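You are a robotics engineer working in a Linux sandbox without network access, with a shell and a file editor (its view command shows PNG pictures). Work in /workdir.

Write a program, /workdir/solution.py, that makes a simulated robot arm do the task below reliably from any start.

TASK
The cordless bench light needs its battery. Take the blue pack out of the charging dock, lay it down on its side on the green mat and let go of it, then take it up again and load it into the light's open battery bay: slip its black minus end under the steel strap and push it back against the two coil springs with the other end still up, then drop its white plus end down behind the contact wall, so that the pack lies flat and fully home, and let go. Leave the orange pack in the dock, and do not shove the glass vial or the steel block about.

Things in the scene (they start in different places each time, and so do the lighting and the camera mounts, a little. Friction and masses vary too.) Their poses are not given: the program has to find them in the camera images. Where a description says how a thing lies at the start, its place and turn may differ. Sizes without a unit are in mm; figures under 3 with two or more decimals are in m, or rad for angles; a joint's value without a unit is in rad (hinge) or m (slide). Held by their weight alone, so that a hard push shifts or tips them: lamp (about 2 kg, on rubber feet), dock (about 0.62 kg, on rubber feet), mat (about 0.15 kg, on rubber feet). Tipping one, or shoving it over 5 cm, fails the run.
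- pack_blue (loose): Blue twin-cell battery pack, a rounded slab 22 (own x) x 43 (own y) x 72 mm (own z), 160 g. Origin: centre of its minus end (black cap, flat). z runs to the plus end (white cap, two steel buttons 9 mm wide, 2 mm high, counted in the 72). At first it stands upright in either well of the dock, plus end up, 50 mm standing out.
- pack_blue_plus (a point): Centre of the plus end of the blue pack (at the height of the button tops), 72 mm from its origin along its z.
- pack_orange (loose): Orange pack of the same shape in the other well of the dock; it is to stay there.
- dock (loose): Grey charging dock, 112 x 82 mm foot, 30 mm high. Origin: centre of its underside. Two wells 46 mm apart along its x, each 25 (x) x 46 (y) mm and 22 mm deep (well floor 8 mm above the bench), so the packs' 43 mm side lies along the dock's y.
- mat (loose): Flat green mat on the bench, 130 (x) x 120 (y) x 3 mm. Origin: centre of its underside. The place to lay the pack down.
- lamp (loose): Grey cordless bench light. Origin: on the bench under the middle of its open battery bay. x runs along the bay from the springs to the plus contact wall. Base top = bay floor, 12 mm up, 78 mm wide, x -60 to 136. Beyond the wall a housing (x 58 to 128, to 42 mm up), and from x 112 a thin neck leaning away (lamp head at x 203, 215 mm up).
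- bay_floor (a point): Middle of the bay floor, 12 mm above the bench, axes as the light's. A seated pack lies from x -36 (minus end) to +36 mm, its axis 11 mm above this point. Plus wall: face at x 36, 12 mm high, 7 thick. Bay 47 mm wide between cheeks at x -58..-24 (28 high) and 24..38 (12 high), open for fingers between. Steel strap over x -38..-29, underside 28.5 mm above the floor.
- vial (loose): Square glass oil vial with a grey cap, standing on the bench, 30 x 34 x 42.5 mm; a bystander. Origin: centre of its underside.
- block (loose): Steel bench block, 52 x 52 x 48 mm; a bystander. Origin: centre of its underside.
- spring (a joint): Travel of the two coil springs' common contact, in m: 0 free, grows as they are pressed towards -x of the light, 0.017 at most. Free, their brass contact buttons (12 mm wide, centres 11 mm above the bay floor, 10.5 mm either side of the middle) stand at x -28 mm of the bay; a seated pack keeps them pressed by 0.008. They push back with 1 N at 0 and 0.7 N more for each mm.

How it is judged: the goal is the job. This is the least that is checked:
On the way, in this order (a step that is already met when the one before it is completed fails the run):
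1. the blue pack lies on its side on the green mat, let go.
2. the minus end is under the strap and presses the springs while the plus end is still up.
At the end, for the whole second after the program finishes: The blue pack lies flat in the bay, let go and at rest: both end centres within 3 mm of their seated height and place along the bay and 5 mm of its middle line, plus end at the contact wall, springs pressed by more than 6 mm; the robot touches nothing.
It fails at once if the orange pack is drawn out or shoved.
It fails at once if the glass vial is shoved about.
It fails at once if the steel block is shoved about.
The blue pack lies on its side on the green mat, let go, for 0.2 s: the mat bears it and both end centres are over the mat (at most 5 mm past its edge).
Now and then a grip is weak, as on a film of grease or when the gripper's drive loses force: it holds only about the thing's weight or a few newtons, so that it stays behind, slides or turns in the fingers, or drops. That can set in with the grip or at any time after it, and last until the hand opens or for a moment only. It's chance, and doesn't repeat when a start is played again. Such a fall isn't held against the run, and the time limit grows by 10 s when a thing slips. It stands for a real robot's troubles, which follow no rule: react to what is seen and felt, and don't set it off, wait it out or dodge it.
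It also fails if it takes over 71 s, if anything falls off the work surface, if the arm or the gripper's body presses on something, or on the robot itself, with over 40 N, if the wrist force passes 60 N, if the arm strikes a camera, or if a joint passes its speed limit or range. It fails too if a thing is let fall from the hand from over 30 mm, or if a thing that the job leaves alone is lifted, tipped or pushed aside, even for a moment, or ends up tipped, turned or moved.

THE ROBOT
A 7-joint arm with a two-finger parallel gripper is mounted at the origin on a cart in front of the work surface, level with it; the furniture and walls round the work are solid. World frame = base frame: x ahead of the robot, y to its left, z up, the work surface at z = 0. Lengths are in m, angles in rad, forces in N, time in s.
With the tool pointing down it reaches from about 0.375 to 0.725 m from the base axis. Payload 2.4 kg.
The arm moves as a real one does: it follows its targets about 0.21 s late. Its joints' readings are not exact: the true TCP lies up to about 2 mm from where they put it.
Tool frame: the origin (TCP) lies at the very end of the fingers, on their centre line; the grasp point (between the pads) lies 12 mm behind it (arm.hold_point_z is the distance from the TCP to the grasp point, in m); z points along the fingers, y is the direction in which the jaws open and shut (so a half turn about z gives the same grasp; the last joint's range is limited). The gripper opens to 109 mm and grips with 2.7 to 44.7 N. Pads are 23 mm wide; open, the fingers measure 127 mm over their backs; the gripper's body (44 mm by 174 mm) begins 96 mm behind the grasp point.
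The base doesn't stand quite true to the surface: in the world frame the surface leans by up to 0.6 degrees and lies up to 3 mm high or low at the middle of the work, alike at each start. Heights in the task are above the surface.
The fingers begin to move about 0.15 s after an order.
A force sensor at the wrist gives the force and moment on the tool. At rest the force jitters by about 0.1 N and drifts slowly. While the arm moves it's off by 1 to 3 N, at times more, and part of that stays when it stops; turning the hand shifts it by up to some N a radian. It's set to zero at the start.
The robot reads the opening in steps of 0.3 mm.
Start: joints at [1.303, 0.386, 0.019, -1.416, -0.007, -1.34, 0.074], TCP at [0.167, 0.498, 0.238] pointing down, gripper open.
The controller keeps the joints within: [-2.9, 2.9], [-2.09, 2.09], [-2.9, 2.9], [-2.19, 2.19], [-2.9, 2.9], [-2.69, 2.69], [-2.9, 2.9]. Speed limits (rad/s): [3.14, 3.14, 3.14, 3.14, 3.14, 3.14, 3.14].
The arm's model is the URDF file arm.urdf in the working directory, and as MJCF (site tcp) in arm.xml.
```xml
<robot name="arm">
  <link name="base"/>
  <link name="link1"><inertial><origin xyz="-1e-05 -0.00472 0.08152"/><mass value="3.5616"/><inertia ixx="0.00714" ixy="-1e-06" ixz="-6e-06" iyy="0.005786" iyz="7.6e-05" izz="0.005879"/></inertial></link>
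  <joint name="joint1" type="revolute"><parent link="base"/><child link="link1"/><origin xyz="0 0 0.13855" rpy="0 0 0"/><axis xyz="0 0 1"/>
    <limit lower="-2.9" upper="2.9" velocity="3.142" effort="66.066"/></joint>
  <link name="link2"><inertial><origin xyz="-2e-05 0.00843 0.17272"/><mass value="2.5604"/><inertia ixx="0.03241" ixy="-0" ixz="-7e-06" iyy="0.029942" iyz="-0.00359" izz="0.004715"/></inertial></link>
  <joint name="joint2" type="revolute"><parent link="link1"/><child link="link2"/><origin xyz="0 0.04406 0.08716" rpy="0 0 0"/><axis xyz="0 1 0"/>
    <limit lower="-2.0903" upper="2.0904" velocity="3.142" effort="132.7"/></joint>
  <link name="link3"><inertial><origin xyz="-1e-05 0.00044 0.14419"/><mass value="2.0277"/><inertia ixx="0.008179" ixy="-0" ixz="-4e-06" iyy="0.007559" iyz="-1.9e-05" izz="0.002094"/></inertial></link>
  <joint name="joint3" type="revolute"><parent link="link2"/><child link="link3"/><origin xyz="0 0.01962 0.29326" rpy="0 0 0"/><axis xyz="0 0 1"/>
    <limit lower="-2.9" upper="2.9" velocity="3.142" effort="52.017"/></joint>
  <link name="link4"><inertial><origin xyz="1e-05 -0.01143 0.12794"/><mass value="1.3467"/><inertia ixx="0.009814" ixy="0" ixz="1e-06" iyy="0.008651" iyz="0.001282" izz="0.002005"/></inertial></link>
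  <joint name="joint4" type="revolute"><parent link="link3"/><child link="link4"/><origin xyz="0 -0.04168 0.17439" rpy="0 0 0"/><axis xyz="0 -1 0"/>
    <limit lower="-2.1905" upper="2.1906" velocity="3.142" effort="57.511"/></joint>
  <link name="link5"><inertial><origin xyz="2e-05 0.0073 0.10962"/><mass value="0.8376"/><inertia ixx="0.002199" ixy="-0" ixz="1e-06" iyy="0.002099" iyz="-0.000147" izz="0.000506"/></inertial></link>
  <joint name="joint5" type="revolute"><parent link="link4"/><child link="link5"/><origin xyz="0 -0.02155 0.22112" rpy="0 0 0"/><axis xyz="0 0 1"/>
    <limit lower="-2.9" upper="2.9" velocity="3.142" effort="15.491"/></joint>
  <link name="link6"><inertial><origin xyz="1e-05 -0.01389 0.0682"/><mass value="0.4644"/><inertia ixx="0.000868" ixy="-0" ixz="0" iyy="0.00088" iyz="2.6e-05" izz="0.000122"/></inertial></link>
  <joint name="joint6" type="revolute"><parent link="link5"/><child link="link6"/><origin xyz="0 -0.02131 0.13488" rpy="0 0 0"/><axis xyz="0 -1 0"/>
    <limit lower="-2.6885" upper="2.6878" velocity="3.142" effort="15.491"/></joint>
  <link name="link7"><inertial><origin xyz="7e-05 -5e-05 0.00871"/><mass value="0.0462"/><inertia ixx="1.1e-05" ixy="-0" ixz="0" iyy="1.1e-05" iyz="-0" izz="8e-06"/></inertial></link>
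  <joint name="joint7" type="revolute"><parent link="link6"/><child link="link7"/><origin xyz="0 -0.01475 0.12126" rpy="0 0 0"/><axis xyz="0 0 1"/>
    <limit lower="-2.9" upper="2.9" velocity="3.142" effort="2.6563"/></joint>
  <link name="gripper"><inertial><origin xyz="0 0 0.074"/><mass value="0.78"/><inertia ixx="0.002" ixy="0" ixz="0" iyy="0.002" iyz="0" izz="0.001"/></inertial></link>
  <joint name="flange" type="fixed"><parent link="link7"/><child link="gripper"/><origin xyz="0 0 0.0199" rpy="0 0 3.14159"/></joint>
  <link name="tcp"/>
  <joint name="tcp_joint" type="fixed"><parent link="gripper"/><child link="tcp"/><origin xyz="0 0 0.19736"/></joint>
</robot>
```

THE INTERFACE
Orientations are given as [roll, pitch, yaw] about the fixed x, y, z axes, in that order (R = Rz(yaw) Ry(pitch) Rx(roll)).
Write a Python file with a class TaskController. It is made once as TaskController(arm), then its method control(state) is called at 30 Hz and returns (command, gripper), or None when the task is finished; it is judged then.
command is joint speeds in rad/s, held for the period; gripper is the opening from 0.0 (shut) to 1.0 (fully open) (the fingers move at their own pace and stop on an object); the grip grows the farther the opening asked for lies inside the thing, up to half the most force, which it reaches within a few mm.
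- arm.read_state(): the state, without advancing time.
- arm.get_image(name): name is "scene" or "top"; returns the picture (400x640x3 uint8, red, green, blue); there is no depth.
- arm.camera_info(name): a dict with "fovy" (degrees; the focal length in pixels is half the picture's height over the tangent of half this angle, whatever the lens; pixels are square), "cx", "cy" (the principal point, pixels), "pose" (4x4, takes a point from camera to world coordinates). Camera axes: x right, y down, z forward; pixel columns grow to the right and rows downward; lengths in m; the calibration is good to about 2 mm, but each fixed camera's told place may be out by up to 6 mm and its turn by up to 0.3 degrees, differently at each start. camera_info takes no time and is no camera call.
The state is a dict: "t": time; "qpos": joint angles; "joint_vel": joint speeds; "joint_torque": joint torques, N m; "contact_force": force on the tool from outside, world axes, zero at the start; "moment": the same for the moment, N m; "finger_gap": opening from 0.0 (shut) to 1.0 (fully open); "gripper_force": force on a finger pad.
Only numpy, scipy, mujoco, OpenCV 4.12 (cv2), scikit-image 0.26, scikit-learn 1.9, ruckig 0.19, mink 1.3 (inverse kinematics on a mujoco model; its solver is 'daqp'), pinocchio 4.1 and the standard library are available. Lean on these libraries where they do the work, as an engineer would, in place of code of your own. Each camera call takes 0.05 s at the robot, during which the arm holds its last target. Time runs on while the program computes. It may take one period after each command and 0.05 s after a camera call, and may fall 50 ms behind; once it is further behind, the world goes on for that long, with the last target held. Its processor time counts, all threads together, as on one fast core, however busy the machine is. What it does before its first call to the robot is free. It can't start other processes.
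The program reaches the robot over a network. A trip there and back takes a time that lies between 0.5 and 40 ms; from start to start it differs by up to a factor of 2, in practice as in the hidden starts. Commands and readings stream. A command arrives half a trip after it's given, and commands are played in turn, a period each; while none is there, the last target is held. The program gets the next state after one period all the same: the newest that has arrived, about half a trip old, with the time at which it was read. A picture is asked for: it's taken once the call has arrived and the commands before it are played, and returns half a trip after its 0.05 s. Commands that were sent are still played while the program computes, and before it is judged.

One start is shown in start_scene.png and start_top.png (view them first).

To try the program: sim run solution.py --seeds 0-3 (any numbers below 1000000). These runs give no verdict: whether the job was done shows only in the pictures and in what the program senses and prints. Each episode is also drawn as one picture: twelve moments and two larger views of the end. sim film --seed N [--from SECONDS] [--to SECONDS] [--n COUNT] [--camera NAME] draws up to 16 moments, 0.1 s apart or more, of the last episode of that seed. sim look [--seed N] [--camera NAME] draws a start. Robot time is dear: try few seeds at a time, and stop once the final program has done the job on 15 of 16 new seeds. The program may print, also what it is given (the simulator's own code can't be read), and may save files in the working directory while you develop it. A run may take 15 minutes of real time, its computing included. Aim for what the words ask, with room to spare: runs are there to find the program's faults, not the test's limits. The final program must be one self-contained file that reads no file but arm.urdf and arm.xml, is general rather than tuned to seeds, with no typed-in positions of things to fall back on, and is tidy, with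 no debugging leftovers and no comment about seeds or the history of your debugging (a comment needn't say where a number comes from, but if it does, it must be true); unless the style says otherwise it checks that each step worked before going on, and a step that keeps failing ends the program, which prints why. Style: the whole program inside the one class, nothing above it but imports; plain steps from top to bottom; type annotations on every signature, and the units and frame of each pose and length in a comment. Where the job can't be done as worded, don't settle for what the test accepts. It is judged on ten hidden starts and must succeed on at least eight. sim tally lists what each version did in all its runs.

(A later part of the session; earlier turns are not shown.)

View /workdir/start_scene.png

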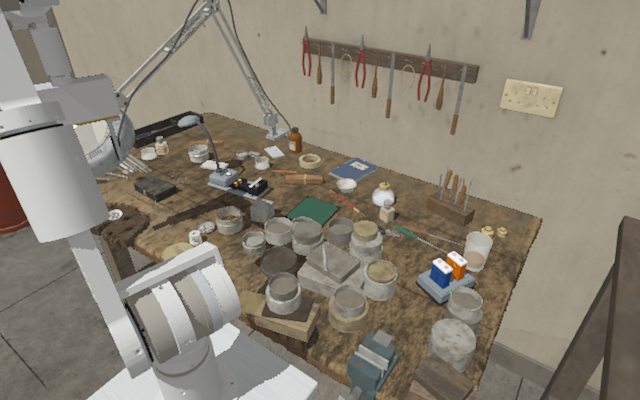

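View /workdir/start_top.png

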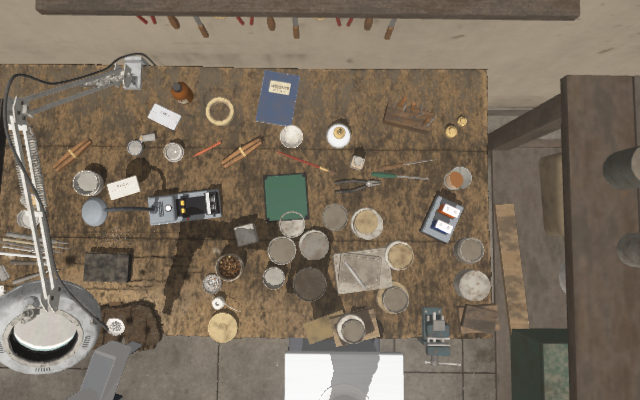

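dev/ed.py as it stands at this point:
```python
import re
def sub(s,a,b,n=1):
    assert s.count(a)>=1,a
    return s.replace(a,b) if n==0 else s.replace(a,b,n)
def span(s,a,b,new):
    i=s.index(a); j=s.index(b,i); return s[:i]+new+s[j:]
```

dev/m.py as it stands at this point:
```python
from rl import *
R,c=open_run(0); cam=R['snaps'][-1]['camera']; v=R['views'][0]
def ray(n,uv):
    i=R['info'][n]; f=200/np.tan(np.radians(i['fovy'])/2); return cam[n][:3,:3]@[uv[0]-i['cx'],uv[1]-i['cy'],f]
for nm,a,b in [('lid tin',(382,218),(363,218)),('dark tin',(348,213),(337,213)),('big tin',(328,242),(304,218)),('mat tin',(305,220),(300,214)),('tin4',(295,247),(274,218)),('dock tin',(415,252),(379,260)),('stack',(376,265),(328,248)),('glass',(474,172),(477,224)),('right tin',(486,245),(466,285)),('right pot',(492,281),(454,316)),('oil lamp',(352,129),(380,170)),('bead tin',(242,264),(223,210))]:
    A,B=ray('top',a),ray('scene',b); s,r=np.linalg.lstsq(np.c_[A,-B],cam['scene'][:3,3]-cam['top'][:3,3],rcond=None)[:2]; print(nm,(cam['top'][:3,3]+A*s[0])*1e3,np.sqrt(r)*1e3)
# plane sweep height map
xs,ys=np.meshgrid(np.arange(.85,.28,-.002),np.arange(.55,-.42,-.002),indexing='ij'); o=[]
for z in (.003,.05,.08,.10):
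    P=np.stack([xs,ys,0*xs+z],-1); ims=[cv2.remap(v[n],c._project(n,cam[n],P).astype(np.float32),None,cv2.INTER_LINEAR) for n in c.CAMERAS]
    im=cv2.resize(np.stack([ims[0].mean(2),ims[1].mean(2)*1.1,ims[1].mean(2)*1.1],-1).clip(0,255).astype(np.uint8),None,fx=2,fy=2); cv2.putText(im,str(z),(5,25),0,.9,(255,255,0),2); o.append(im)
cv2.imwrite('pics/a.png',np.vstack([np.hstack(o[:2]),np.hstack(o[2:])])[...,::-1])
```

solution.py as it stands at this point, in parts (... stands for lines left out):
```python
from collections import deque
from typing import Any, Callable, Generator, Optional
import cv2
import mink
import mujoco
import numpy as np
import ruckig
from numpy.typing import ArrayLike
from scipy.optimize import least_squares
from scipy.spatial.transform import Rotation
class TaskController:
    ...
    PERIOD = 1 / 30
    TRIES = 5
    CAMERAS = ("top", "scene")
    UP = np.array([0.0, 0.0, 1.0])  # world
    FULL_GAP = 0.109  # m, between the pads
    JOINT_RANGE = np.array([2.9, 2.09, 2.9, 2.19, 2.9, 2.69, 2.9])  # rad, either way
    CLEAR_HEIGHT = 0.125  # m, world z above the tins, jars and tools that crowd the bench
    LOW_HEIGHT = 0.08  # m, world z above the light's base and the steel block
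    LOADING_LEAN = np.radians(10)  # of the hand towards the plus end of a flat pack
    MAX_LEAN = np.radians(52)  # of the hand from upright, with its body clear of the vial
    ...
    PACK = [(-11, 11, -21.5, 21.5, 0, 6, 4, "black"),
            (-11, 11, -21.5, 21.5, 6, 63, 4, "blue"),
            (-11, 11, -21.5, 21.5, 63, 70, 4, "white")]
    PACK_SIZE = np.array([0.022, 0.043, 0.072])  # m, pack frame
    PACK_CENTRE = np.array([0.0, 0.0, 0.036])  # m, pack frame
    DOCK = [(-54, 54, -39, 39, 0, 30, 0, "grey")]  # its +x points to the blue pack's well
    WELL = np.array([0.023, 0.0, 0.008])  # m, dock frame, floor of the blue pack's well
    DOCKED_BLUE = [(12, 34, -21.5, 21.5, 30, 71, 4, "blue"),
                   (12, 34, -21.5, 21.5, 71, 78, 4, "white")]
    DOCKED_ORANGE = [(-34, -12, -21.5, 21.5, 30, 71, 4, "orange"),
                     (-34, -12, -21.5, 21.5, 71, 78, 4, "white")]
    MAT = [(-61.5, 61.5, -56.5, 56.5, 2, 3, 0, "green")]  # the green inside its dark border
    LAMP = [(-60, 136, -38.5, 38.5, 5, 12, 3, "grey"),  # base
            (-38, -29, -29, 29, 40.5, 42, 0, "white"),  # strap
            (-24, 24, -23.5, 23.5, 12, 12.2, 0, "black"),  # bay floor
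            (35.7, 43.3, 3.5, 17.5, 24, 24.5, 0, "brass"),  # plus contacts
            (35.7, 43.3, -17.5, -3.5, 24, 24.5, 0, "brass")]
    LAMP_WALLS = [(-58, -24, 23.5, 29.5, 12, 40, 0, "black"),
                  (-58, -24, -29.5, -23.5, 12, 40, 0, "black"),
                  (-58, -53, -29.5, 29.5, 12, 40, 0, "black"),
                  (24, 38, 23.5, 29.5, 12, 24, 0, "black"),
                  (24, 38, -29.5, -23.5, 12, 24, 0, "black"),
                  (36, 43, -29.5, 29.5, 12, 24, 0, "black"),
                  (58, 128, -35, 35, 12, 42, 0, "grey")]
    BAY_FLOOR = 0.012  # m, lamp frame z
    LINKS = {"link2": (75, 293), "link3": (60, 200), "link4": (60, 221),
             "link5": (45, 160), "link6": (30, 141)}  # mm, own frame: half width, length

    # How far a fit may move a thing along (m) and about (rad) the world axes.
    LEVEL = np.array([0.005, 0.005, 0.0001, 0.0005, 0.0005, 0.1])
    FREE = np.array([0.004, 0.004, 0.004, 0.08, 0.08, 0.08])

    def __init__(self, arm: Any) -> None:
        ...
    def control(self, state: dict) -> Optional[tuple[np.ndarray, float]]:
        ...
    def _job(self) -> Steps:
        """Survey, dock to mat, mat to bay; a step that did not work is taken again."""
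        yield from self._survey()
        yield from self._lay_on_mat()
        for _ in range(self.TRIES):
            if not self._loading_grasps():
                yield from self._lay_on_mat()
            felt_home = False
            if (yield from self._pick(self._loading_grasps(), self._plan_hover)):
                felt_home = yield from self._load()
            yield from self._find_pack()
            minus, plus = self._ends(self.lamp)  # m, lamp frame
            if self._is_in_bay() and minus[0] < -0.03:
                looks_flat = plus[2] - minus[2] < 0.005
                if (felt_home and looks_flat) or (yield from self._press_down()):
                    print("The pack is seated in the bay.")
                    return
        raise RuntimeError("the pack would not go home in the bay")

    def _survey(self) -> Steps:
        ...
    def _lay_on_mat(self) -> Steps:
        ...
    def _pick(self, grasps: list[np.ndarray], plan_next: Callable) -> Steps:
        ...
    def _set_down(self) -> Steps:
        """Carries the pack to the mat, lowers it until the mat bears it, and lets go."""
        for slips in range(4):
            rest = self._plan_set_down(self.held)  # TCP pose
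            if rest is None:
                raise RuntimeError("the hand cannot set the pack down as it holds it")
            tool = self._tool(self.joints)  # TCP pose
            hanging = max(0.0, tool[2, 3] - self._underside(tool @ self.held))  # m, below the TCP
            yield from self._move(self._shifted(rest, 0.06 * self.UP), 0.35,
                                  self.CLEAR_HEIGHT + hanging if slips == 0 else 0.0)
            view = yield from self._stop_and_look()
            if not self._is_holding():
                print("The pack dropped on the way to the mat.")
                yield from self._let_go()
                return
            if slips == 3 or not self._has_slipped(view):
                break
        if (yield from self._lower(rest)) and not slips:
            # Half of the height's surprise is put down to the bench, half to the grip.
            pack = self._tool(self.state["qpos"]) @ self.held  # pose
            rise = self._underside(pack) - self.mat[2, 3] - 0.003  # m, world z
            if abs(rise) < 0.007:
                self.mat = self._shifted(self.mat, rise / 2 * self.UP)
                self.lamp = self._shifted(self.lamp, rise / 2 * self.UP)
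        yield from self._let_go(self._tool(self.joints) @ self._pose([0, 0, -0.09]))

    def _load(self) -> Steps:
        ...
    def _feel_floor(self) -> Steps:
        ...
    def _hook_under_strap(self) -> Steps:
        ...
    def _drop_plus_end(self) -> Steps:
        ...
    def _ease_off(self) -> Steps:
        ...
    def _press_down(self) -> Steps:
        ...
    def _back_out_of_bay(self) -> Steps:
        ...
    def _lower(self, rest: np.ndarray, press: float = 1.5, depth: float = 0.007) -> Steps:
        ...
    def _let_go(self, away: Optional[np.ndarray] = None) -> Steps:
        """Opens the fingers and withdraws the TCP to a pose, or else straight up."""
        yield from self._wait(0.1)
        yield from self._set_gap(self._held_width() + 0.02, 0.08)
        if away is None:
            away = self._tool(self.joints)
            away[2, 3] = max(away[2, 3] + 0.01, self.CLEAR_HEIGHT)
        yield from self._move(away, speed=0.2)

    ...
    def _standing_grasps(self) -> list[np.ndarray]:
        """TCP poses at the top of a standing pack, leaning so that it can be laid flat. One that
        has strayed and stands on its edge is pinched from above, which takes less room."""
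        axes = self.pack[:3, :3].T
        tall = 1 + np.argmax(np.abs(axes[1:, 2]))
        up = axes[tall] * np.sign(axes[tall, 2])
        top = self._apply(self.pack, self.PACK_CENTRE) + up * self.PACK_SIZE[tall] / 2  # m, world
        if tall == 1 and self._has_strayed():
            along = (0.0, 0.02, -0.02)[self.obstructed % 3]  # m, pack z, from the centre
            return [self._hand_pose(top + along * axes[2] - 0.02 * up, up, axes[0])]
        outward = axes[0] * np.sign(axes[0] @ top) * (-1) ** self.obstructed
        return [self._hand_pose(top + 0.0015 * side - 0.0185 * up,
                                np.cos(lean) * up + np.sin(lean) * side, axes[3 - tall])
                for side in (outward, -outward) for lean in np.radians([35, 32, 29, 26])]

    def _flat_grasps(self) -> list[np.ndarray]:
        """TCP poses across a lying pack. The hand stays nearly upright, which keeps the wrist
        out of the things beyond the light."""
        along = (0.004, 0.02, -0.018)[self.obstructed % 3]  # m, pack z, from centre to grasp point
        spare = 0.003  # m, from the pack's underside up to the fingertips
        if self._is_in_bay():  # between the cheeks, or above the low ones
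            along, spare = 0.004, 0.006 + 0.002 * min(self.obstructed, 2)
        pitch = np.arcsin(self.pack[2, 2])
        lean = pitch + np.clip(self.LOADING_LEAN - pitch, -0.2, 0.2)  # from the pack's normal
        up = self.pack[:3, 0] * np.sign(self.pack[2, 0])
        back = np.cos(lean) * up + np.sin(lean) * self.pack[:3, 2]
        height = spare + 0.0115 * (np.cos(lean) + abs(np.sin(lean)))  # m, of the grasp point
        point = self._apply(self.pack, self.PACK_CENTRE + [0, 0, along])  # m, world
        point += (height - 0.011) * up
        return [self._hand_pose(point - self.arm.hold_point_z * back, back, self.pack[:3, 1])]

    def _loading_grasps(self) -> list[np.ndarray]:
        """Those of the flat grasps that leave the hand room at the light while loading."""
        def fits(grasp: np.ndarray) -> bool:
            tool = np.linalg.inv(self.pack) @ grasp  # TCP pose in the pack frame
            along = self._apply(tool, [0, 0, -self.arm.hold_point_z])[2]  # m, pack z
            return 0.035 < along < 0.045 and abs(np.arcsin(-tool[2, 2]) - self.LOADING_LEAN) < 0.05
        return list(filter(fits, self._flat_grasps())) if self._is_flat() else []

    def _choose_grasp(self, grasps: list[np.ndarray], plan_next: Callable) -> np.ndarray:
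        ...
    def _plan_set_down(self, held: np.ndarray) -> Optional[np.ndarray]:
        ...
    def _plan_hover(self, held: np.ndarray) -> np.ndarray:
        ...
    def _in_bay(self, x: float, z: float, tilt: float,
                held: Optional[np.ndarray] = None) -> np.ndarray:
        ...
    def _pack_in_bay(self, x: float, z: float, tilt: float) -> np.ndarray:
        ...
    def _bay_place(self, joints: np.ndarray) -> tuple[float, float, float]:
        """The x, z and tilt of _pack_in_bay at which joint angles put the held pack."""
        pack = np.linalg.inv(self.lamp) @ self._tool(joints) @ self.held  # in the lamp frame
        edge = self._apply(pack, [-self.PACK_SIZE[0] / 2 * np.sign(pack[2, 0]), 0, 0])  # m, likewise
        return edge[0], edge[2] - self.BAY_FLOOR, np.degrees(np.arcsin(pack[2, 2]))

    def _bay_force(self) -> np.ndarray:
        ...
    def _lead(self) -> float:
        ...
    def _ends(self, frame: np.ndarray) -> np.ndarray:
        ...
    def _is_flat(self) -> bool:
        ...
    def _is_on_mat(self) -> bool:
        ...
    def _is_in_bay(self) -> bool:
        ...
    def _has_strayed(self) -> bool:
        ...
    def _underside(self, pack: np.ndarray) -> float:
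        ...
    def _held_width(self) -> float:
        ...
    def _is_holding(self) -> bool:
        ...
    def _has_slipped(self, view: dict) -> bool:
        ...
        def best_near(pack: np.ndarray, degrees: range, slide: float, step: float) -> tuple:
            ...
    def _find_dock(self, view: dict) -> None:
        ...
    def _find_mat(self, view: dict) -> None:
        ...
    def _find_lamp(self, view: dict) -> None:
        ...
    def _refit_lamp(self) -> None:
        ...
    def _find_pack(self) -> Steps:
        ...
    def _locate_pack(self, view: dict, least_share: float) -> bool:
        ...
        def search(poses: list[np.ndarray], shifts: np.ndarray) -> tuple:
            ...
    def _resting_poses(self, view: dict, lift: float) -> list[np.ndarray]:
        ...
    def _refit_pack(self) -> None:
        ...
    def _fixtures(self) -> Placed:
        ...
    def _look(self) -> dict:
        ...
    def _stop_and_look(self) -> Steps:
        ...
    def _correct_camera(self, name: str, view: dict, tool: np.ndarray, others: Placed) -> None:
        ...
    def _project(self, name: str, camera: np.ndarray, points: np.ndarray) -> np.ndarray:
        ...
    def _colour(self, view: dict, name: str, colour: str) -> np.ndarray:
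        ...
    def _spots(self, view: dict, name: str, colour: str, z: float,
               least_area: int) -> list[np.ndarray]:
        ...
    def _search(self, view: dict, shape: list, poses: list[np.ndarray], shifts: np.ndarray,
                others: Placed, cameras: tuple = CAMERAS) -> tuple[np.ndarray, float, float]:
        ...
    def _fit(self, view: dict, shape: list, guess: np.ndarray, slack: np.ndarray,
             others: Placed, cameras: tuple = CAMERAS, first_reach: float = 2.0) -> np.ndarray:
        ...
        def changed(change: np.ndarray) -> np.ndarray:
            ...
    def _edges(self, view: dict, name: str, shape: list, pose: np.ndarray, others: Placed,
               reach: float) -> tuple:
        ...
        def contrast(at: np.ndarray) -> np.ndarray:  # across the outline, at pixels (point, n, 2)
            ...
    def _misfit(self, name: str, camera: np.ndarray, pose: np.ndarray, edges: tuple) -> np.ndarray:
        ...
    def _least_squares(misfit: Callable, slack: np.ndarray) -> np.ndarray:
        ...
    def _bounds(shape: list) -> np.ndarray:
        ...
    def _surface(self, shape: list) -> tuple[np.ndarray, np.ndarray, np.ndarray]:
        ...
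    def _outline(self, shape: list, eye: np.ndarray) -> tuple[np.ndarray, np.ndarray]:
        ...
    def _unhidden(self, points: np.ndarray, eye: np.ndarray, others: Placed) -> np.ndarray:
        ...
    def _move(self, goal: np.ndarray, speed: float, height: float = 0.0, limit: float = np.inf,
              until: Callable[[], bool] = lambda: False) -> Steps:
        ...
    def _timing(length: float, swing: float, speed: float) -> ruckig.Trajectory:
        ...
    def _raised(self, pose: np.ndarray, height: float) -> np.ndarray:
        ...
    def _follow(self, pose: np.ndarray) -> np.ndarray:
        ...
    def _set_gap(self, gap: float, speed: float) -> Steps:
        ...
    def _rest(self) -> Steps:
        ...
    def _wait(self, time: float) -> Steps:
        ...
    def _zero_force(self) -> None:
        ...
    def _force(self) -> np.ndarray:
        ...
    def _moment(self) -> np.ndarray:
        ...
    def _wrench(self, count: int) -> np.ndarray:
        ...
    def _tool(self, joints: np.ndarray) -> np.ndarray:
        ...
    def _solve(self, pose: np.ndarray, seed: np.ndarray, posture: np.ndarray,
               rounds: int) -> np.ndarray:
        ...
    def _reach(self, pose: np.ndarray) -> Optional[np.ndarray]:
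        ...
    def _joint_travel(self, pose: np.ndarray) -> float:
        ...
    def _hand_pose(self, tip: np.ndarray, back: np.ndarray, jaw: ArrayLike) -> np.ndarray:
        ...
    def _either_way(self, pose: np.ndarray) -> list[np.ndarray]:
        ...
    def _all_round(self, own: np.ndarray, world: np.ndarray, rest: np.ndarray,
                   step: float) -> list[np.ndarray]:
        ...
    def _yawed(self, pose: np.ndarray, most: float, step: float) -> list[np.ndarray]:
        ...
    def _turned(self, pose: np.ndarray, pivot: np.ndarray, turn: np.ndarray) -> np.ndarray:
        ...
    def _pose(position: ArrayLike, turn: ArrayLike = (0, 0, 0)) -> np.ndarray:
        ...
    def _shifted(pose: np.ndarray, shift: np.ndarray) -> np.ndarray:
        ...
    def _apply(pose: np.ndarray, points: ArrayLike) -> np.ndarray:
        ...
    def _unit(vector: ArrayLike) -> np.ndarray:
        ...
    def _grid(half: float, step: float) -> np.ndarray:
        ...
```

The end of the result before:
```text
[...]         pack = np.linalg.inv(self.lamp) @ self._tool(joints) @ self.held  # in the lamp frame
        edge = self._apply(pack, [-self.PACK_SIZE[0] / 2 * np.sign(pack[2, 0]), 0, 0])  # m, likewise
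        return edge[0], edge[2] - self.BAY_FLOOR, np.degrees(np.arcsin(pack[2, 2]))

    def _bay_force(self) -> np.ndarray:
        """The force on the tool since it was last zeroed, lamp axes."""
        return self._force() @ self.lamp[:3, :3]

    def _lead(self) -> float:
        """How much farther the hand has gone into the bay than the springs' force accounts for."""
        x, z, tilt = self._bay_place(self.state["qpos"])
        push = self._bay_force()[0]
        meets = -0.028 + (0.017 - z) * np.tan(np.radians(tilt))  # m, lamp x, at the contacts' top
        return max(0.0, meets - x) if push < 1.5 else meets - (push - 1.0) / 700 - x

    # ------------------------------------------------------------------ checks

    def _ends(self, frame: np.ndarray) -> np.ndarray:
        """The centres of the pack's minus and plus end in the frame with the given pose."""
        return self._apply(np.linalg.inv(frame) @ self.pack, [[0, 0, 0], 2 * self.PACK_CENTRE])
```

```bash
cd /workdir && cat > dev/e11.py <<'E'
from ed import *
s=open('/workdir/solution.py').read()
s=sub(s,'''                yield from self._lay_on_mat()
            felt_home''','''                yield from self._lay_on_mat()
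                continue
            felt_home''')
s=sub(s,"(0.0, 0.02, -0.02)[self.obstructed % 3]","(0.0, 0.02, -0.02)[self._variant()]")
s=sub(s,"(-1) ** self.obstructed","(-1) ** self._variant()")
s=sub(s,"(0.004, 0.02, -0.018)[self.obstructed % 3]","(0.004, 0.02, -0.018)[self._variant()]")
s=sub(s,'''    def _loading_grasps(self)''','''    def _variant(self) -> int:
        """Which of three variants of a grasp is due. In the clutter each obstruction brings the
        next one; where the fingers should have room, a grasp gets a second try."""
        return (self.obstructed if self._has_strayed() else self.obstructed // 2) % 3

    def _loading_grasps(self)''')
s=sub(s,"  # in the lamp frame\n","  # m, lamp frame\n")
s=sub(s,"  # m, likewise","")
s=sub(s,"# Half of the height's surprise is put down to the bench, half to the grip.","# Where the touch comes early or late, half is put down to the bench, half to the grip.")
s=sub(s,"away = self._tool(self.joints)\n","away = self._tool(self.joints)  # TCP pose\n")
open('/workdir/solution.py','w').write(s)
E
cd dev && python e11.py && cd .. && awk 'length>100{print FILENAME": "FNR": "$0}' solution.py; sim run solution.py --seeds 100-103
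```

```text
seed 100: ran (41.1 s, 1.44 s of it while the program computed)
  peaks (forces smoothed over 0.04 s; joint_speed as a share of its limit): {'wrist_N': 10.83, 'joint_speed': 0.74}
  printed:
    The pack is seated in the bay.
seed 101: ran (41.46 s, 0.81 s of it while the program computed)
  peaks (forces smoothed over 0.04 s; joint_speed as a share of its limit): {'wrist_N': 11.57, 'joint_speed': 0.74}
  printed:
    The pack is seated in the bay.
seed 102: ran (41.12 s, 0.83 s of it while the program computed)
  peaks (forces smoothed over 0.04 s; joint_speed as a share of its limit): {'wrist_N': 11.12, 'joint_speed': 0.74}
  printed:
    The pack is seated in the bay.
seed 103: ran (41.21 s, 0.78 s of it while the program computed)
  peaks (forces smoothed over 0.04 s; joint_speed as a share of its limit): {'wrist_N': 11.66, 'joint_speed': 0.74}
  printed:
    The pack is seated in the bay.
seed 100 drawn, picture: /workdir/pics/film_29_100.png
seed 101 drawn, picture: /workdir/pics/film_29_101.png
seed 102 drawn, picture: /workdir/pics/film_29_102.png
seed 103 drawn, picture: /workdir/pics/film_29_103.png
4 run
```

```bash
cd /workdir && cat > dev/ends.py <<'E'
import sys,glob,cv2,numpy as np
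t=[]
for sd in sys.argv[1:]:
    f=sorted(glob.glob(f'pics/film_*_{sd}.png'),key=lambda n:int(n.split('_')[1]))[-1]; im=cv2.imread(f)
    a=im[840:980,130:440]; b=im[850:990,740:1050]
    x=cv2.resize(np.hstack([a,b]),None,fx=3,fy=3,interpolation=cv2.INTER_CUBIC); cv2.putText(x,sd,(5,30),0,1,(0,255,255),2); t.append(x)
cv2.imwrite('pics/a.png',np.vstack(t))
E
python dev/ends.py 100 101 102 103
```

View /workdir/pics/a.png

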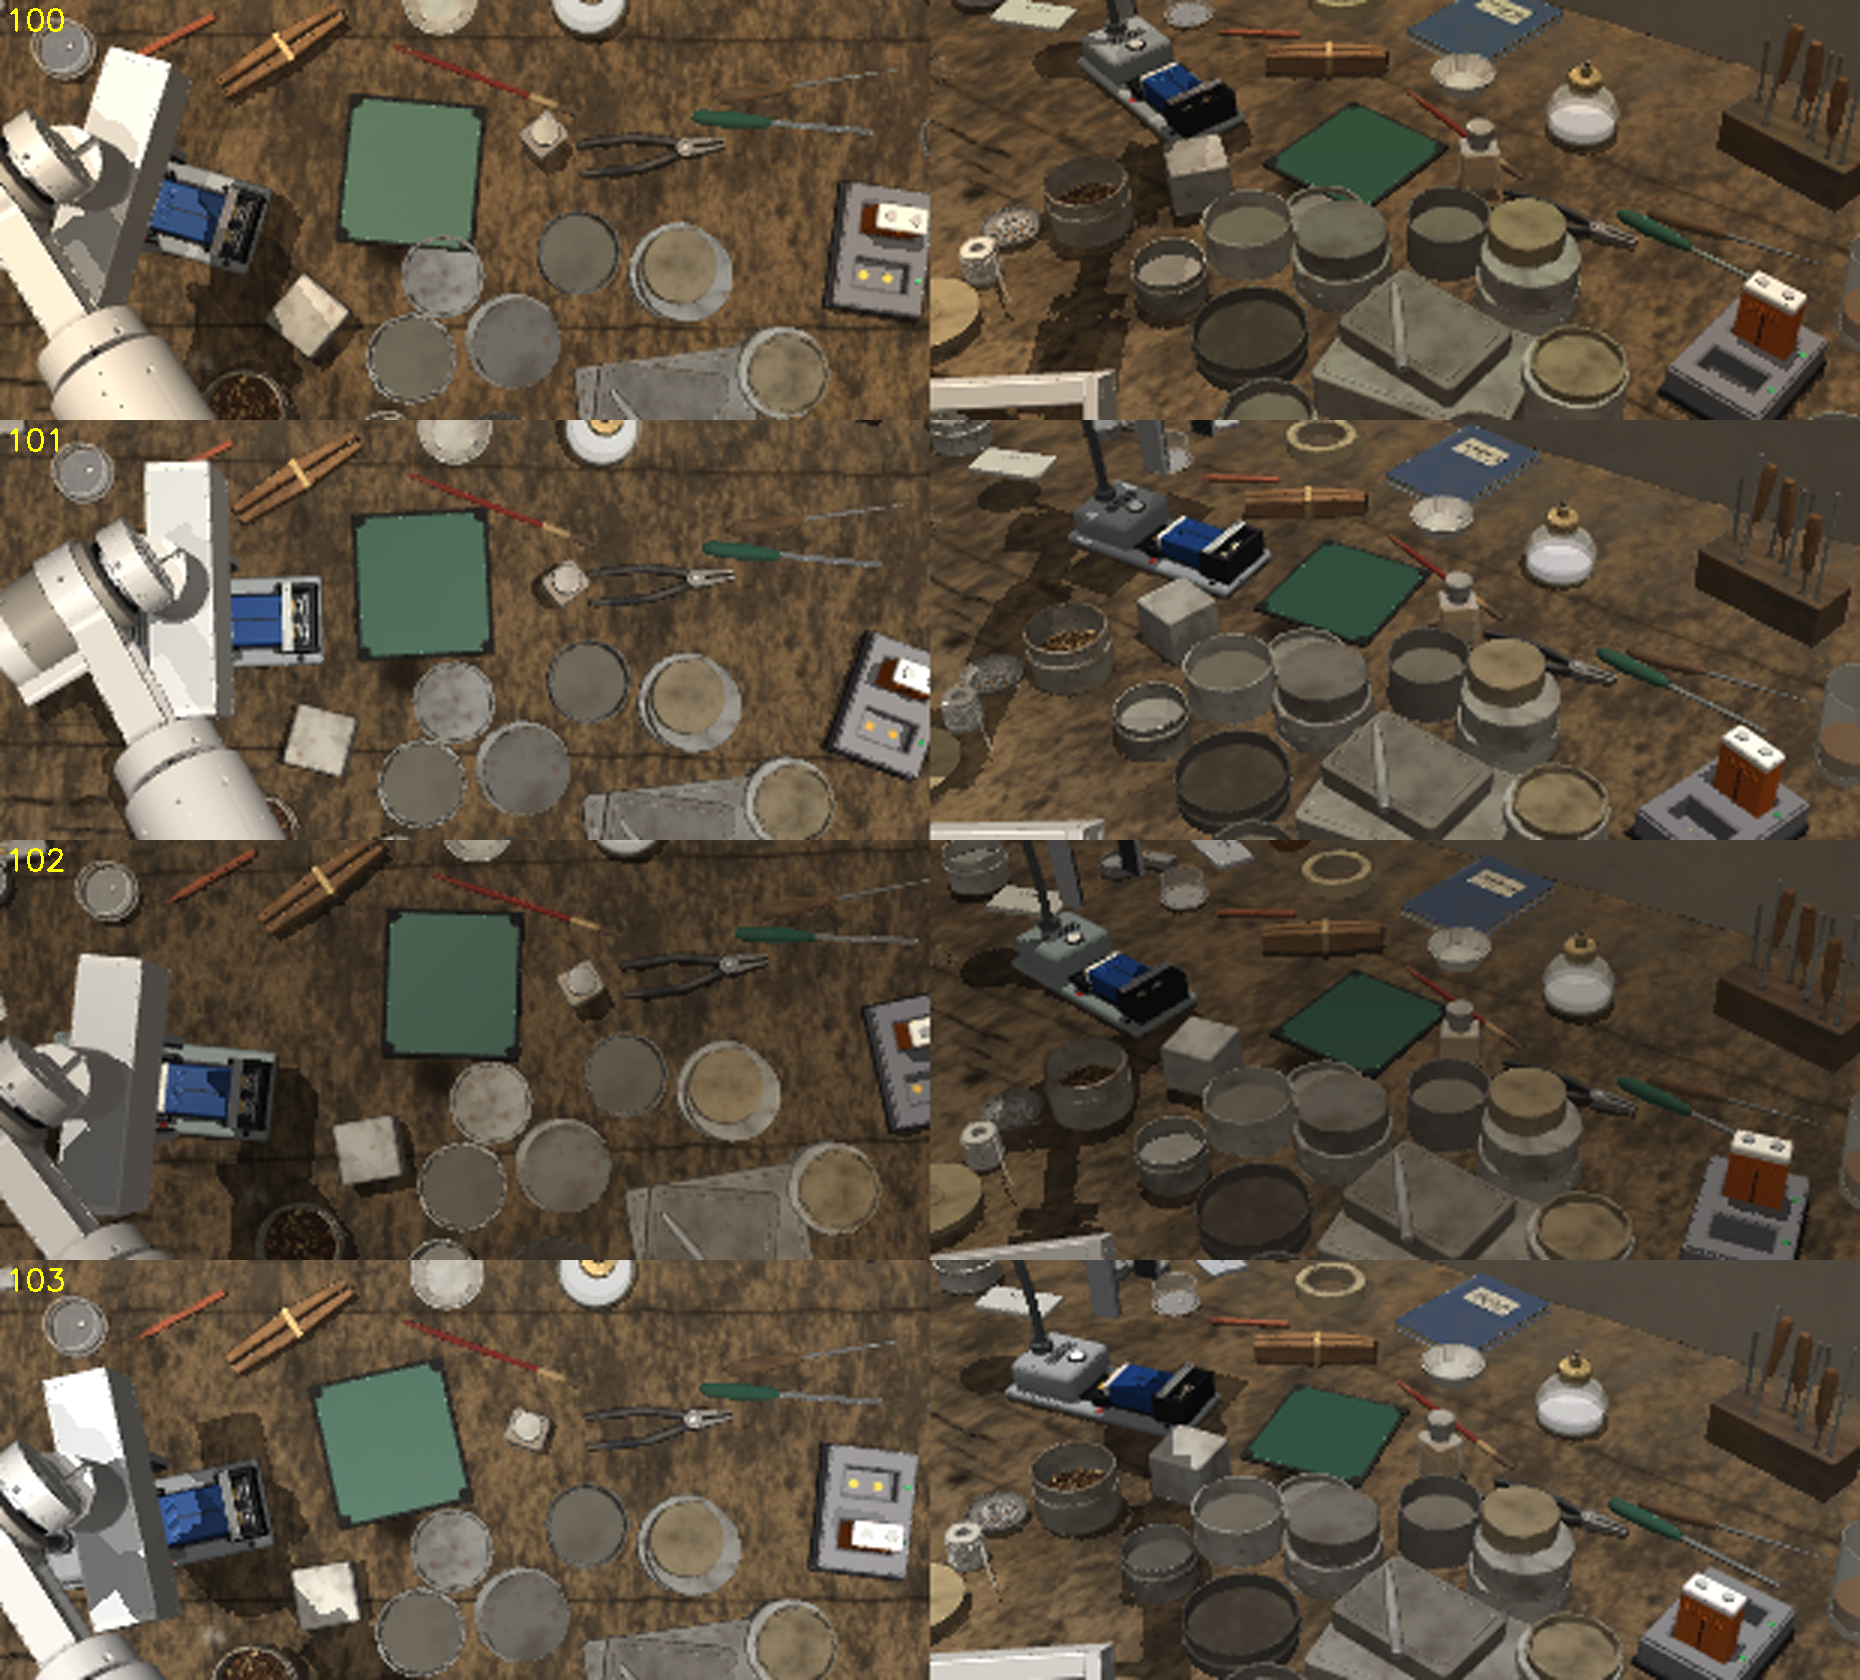

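```bash
cd /workdir && sim run solution.py --seeds 104-107 | grep -v drawn; python dev/ends.py 104 105 106 107
```

View /workdir/pics/a.png

```text
seed 104: ran (40.88 s, 0.72 s of it while the program computed)
  peaks (forces smoothed over 0.04 s; joint_speed as a share of its limit): {'wrist_N': 10.57, 'joint_speed': 0.74}
  printed:
    The pack is seated in the bay.
seed 105: ran (41.53 s, 0.88 s of it while the program computed)
  peaks (forces smoothed over 0.04 s; joint_speed as a share of its limit): {'wrist_N': 11.09, 'joint_speed': 0.74}
  printed:
    The pack is seated in the bay.
seed 106: ran (40.78 s, 0.9 s of it while the program computed)
  peaks (forces smoothed over 0.04 s; joint_speed as a share of its limit): {'wrist_N': 12.31, 'joint_speed': 0.75}
  printed:
    The pack is seated in the bay.
seed 107: ran (41.25 s, 0.82 s of it while the program computed)
  peaks (forces smoothed over 0.04 s; joint_speed as a share of its limit): {'wrist_N': 11.32, 'joint_speed': 0.74}
  printed:
    The pack is seated in the bay.
4 run
```

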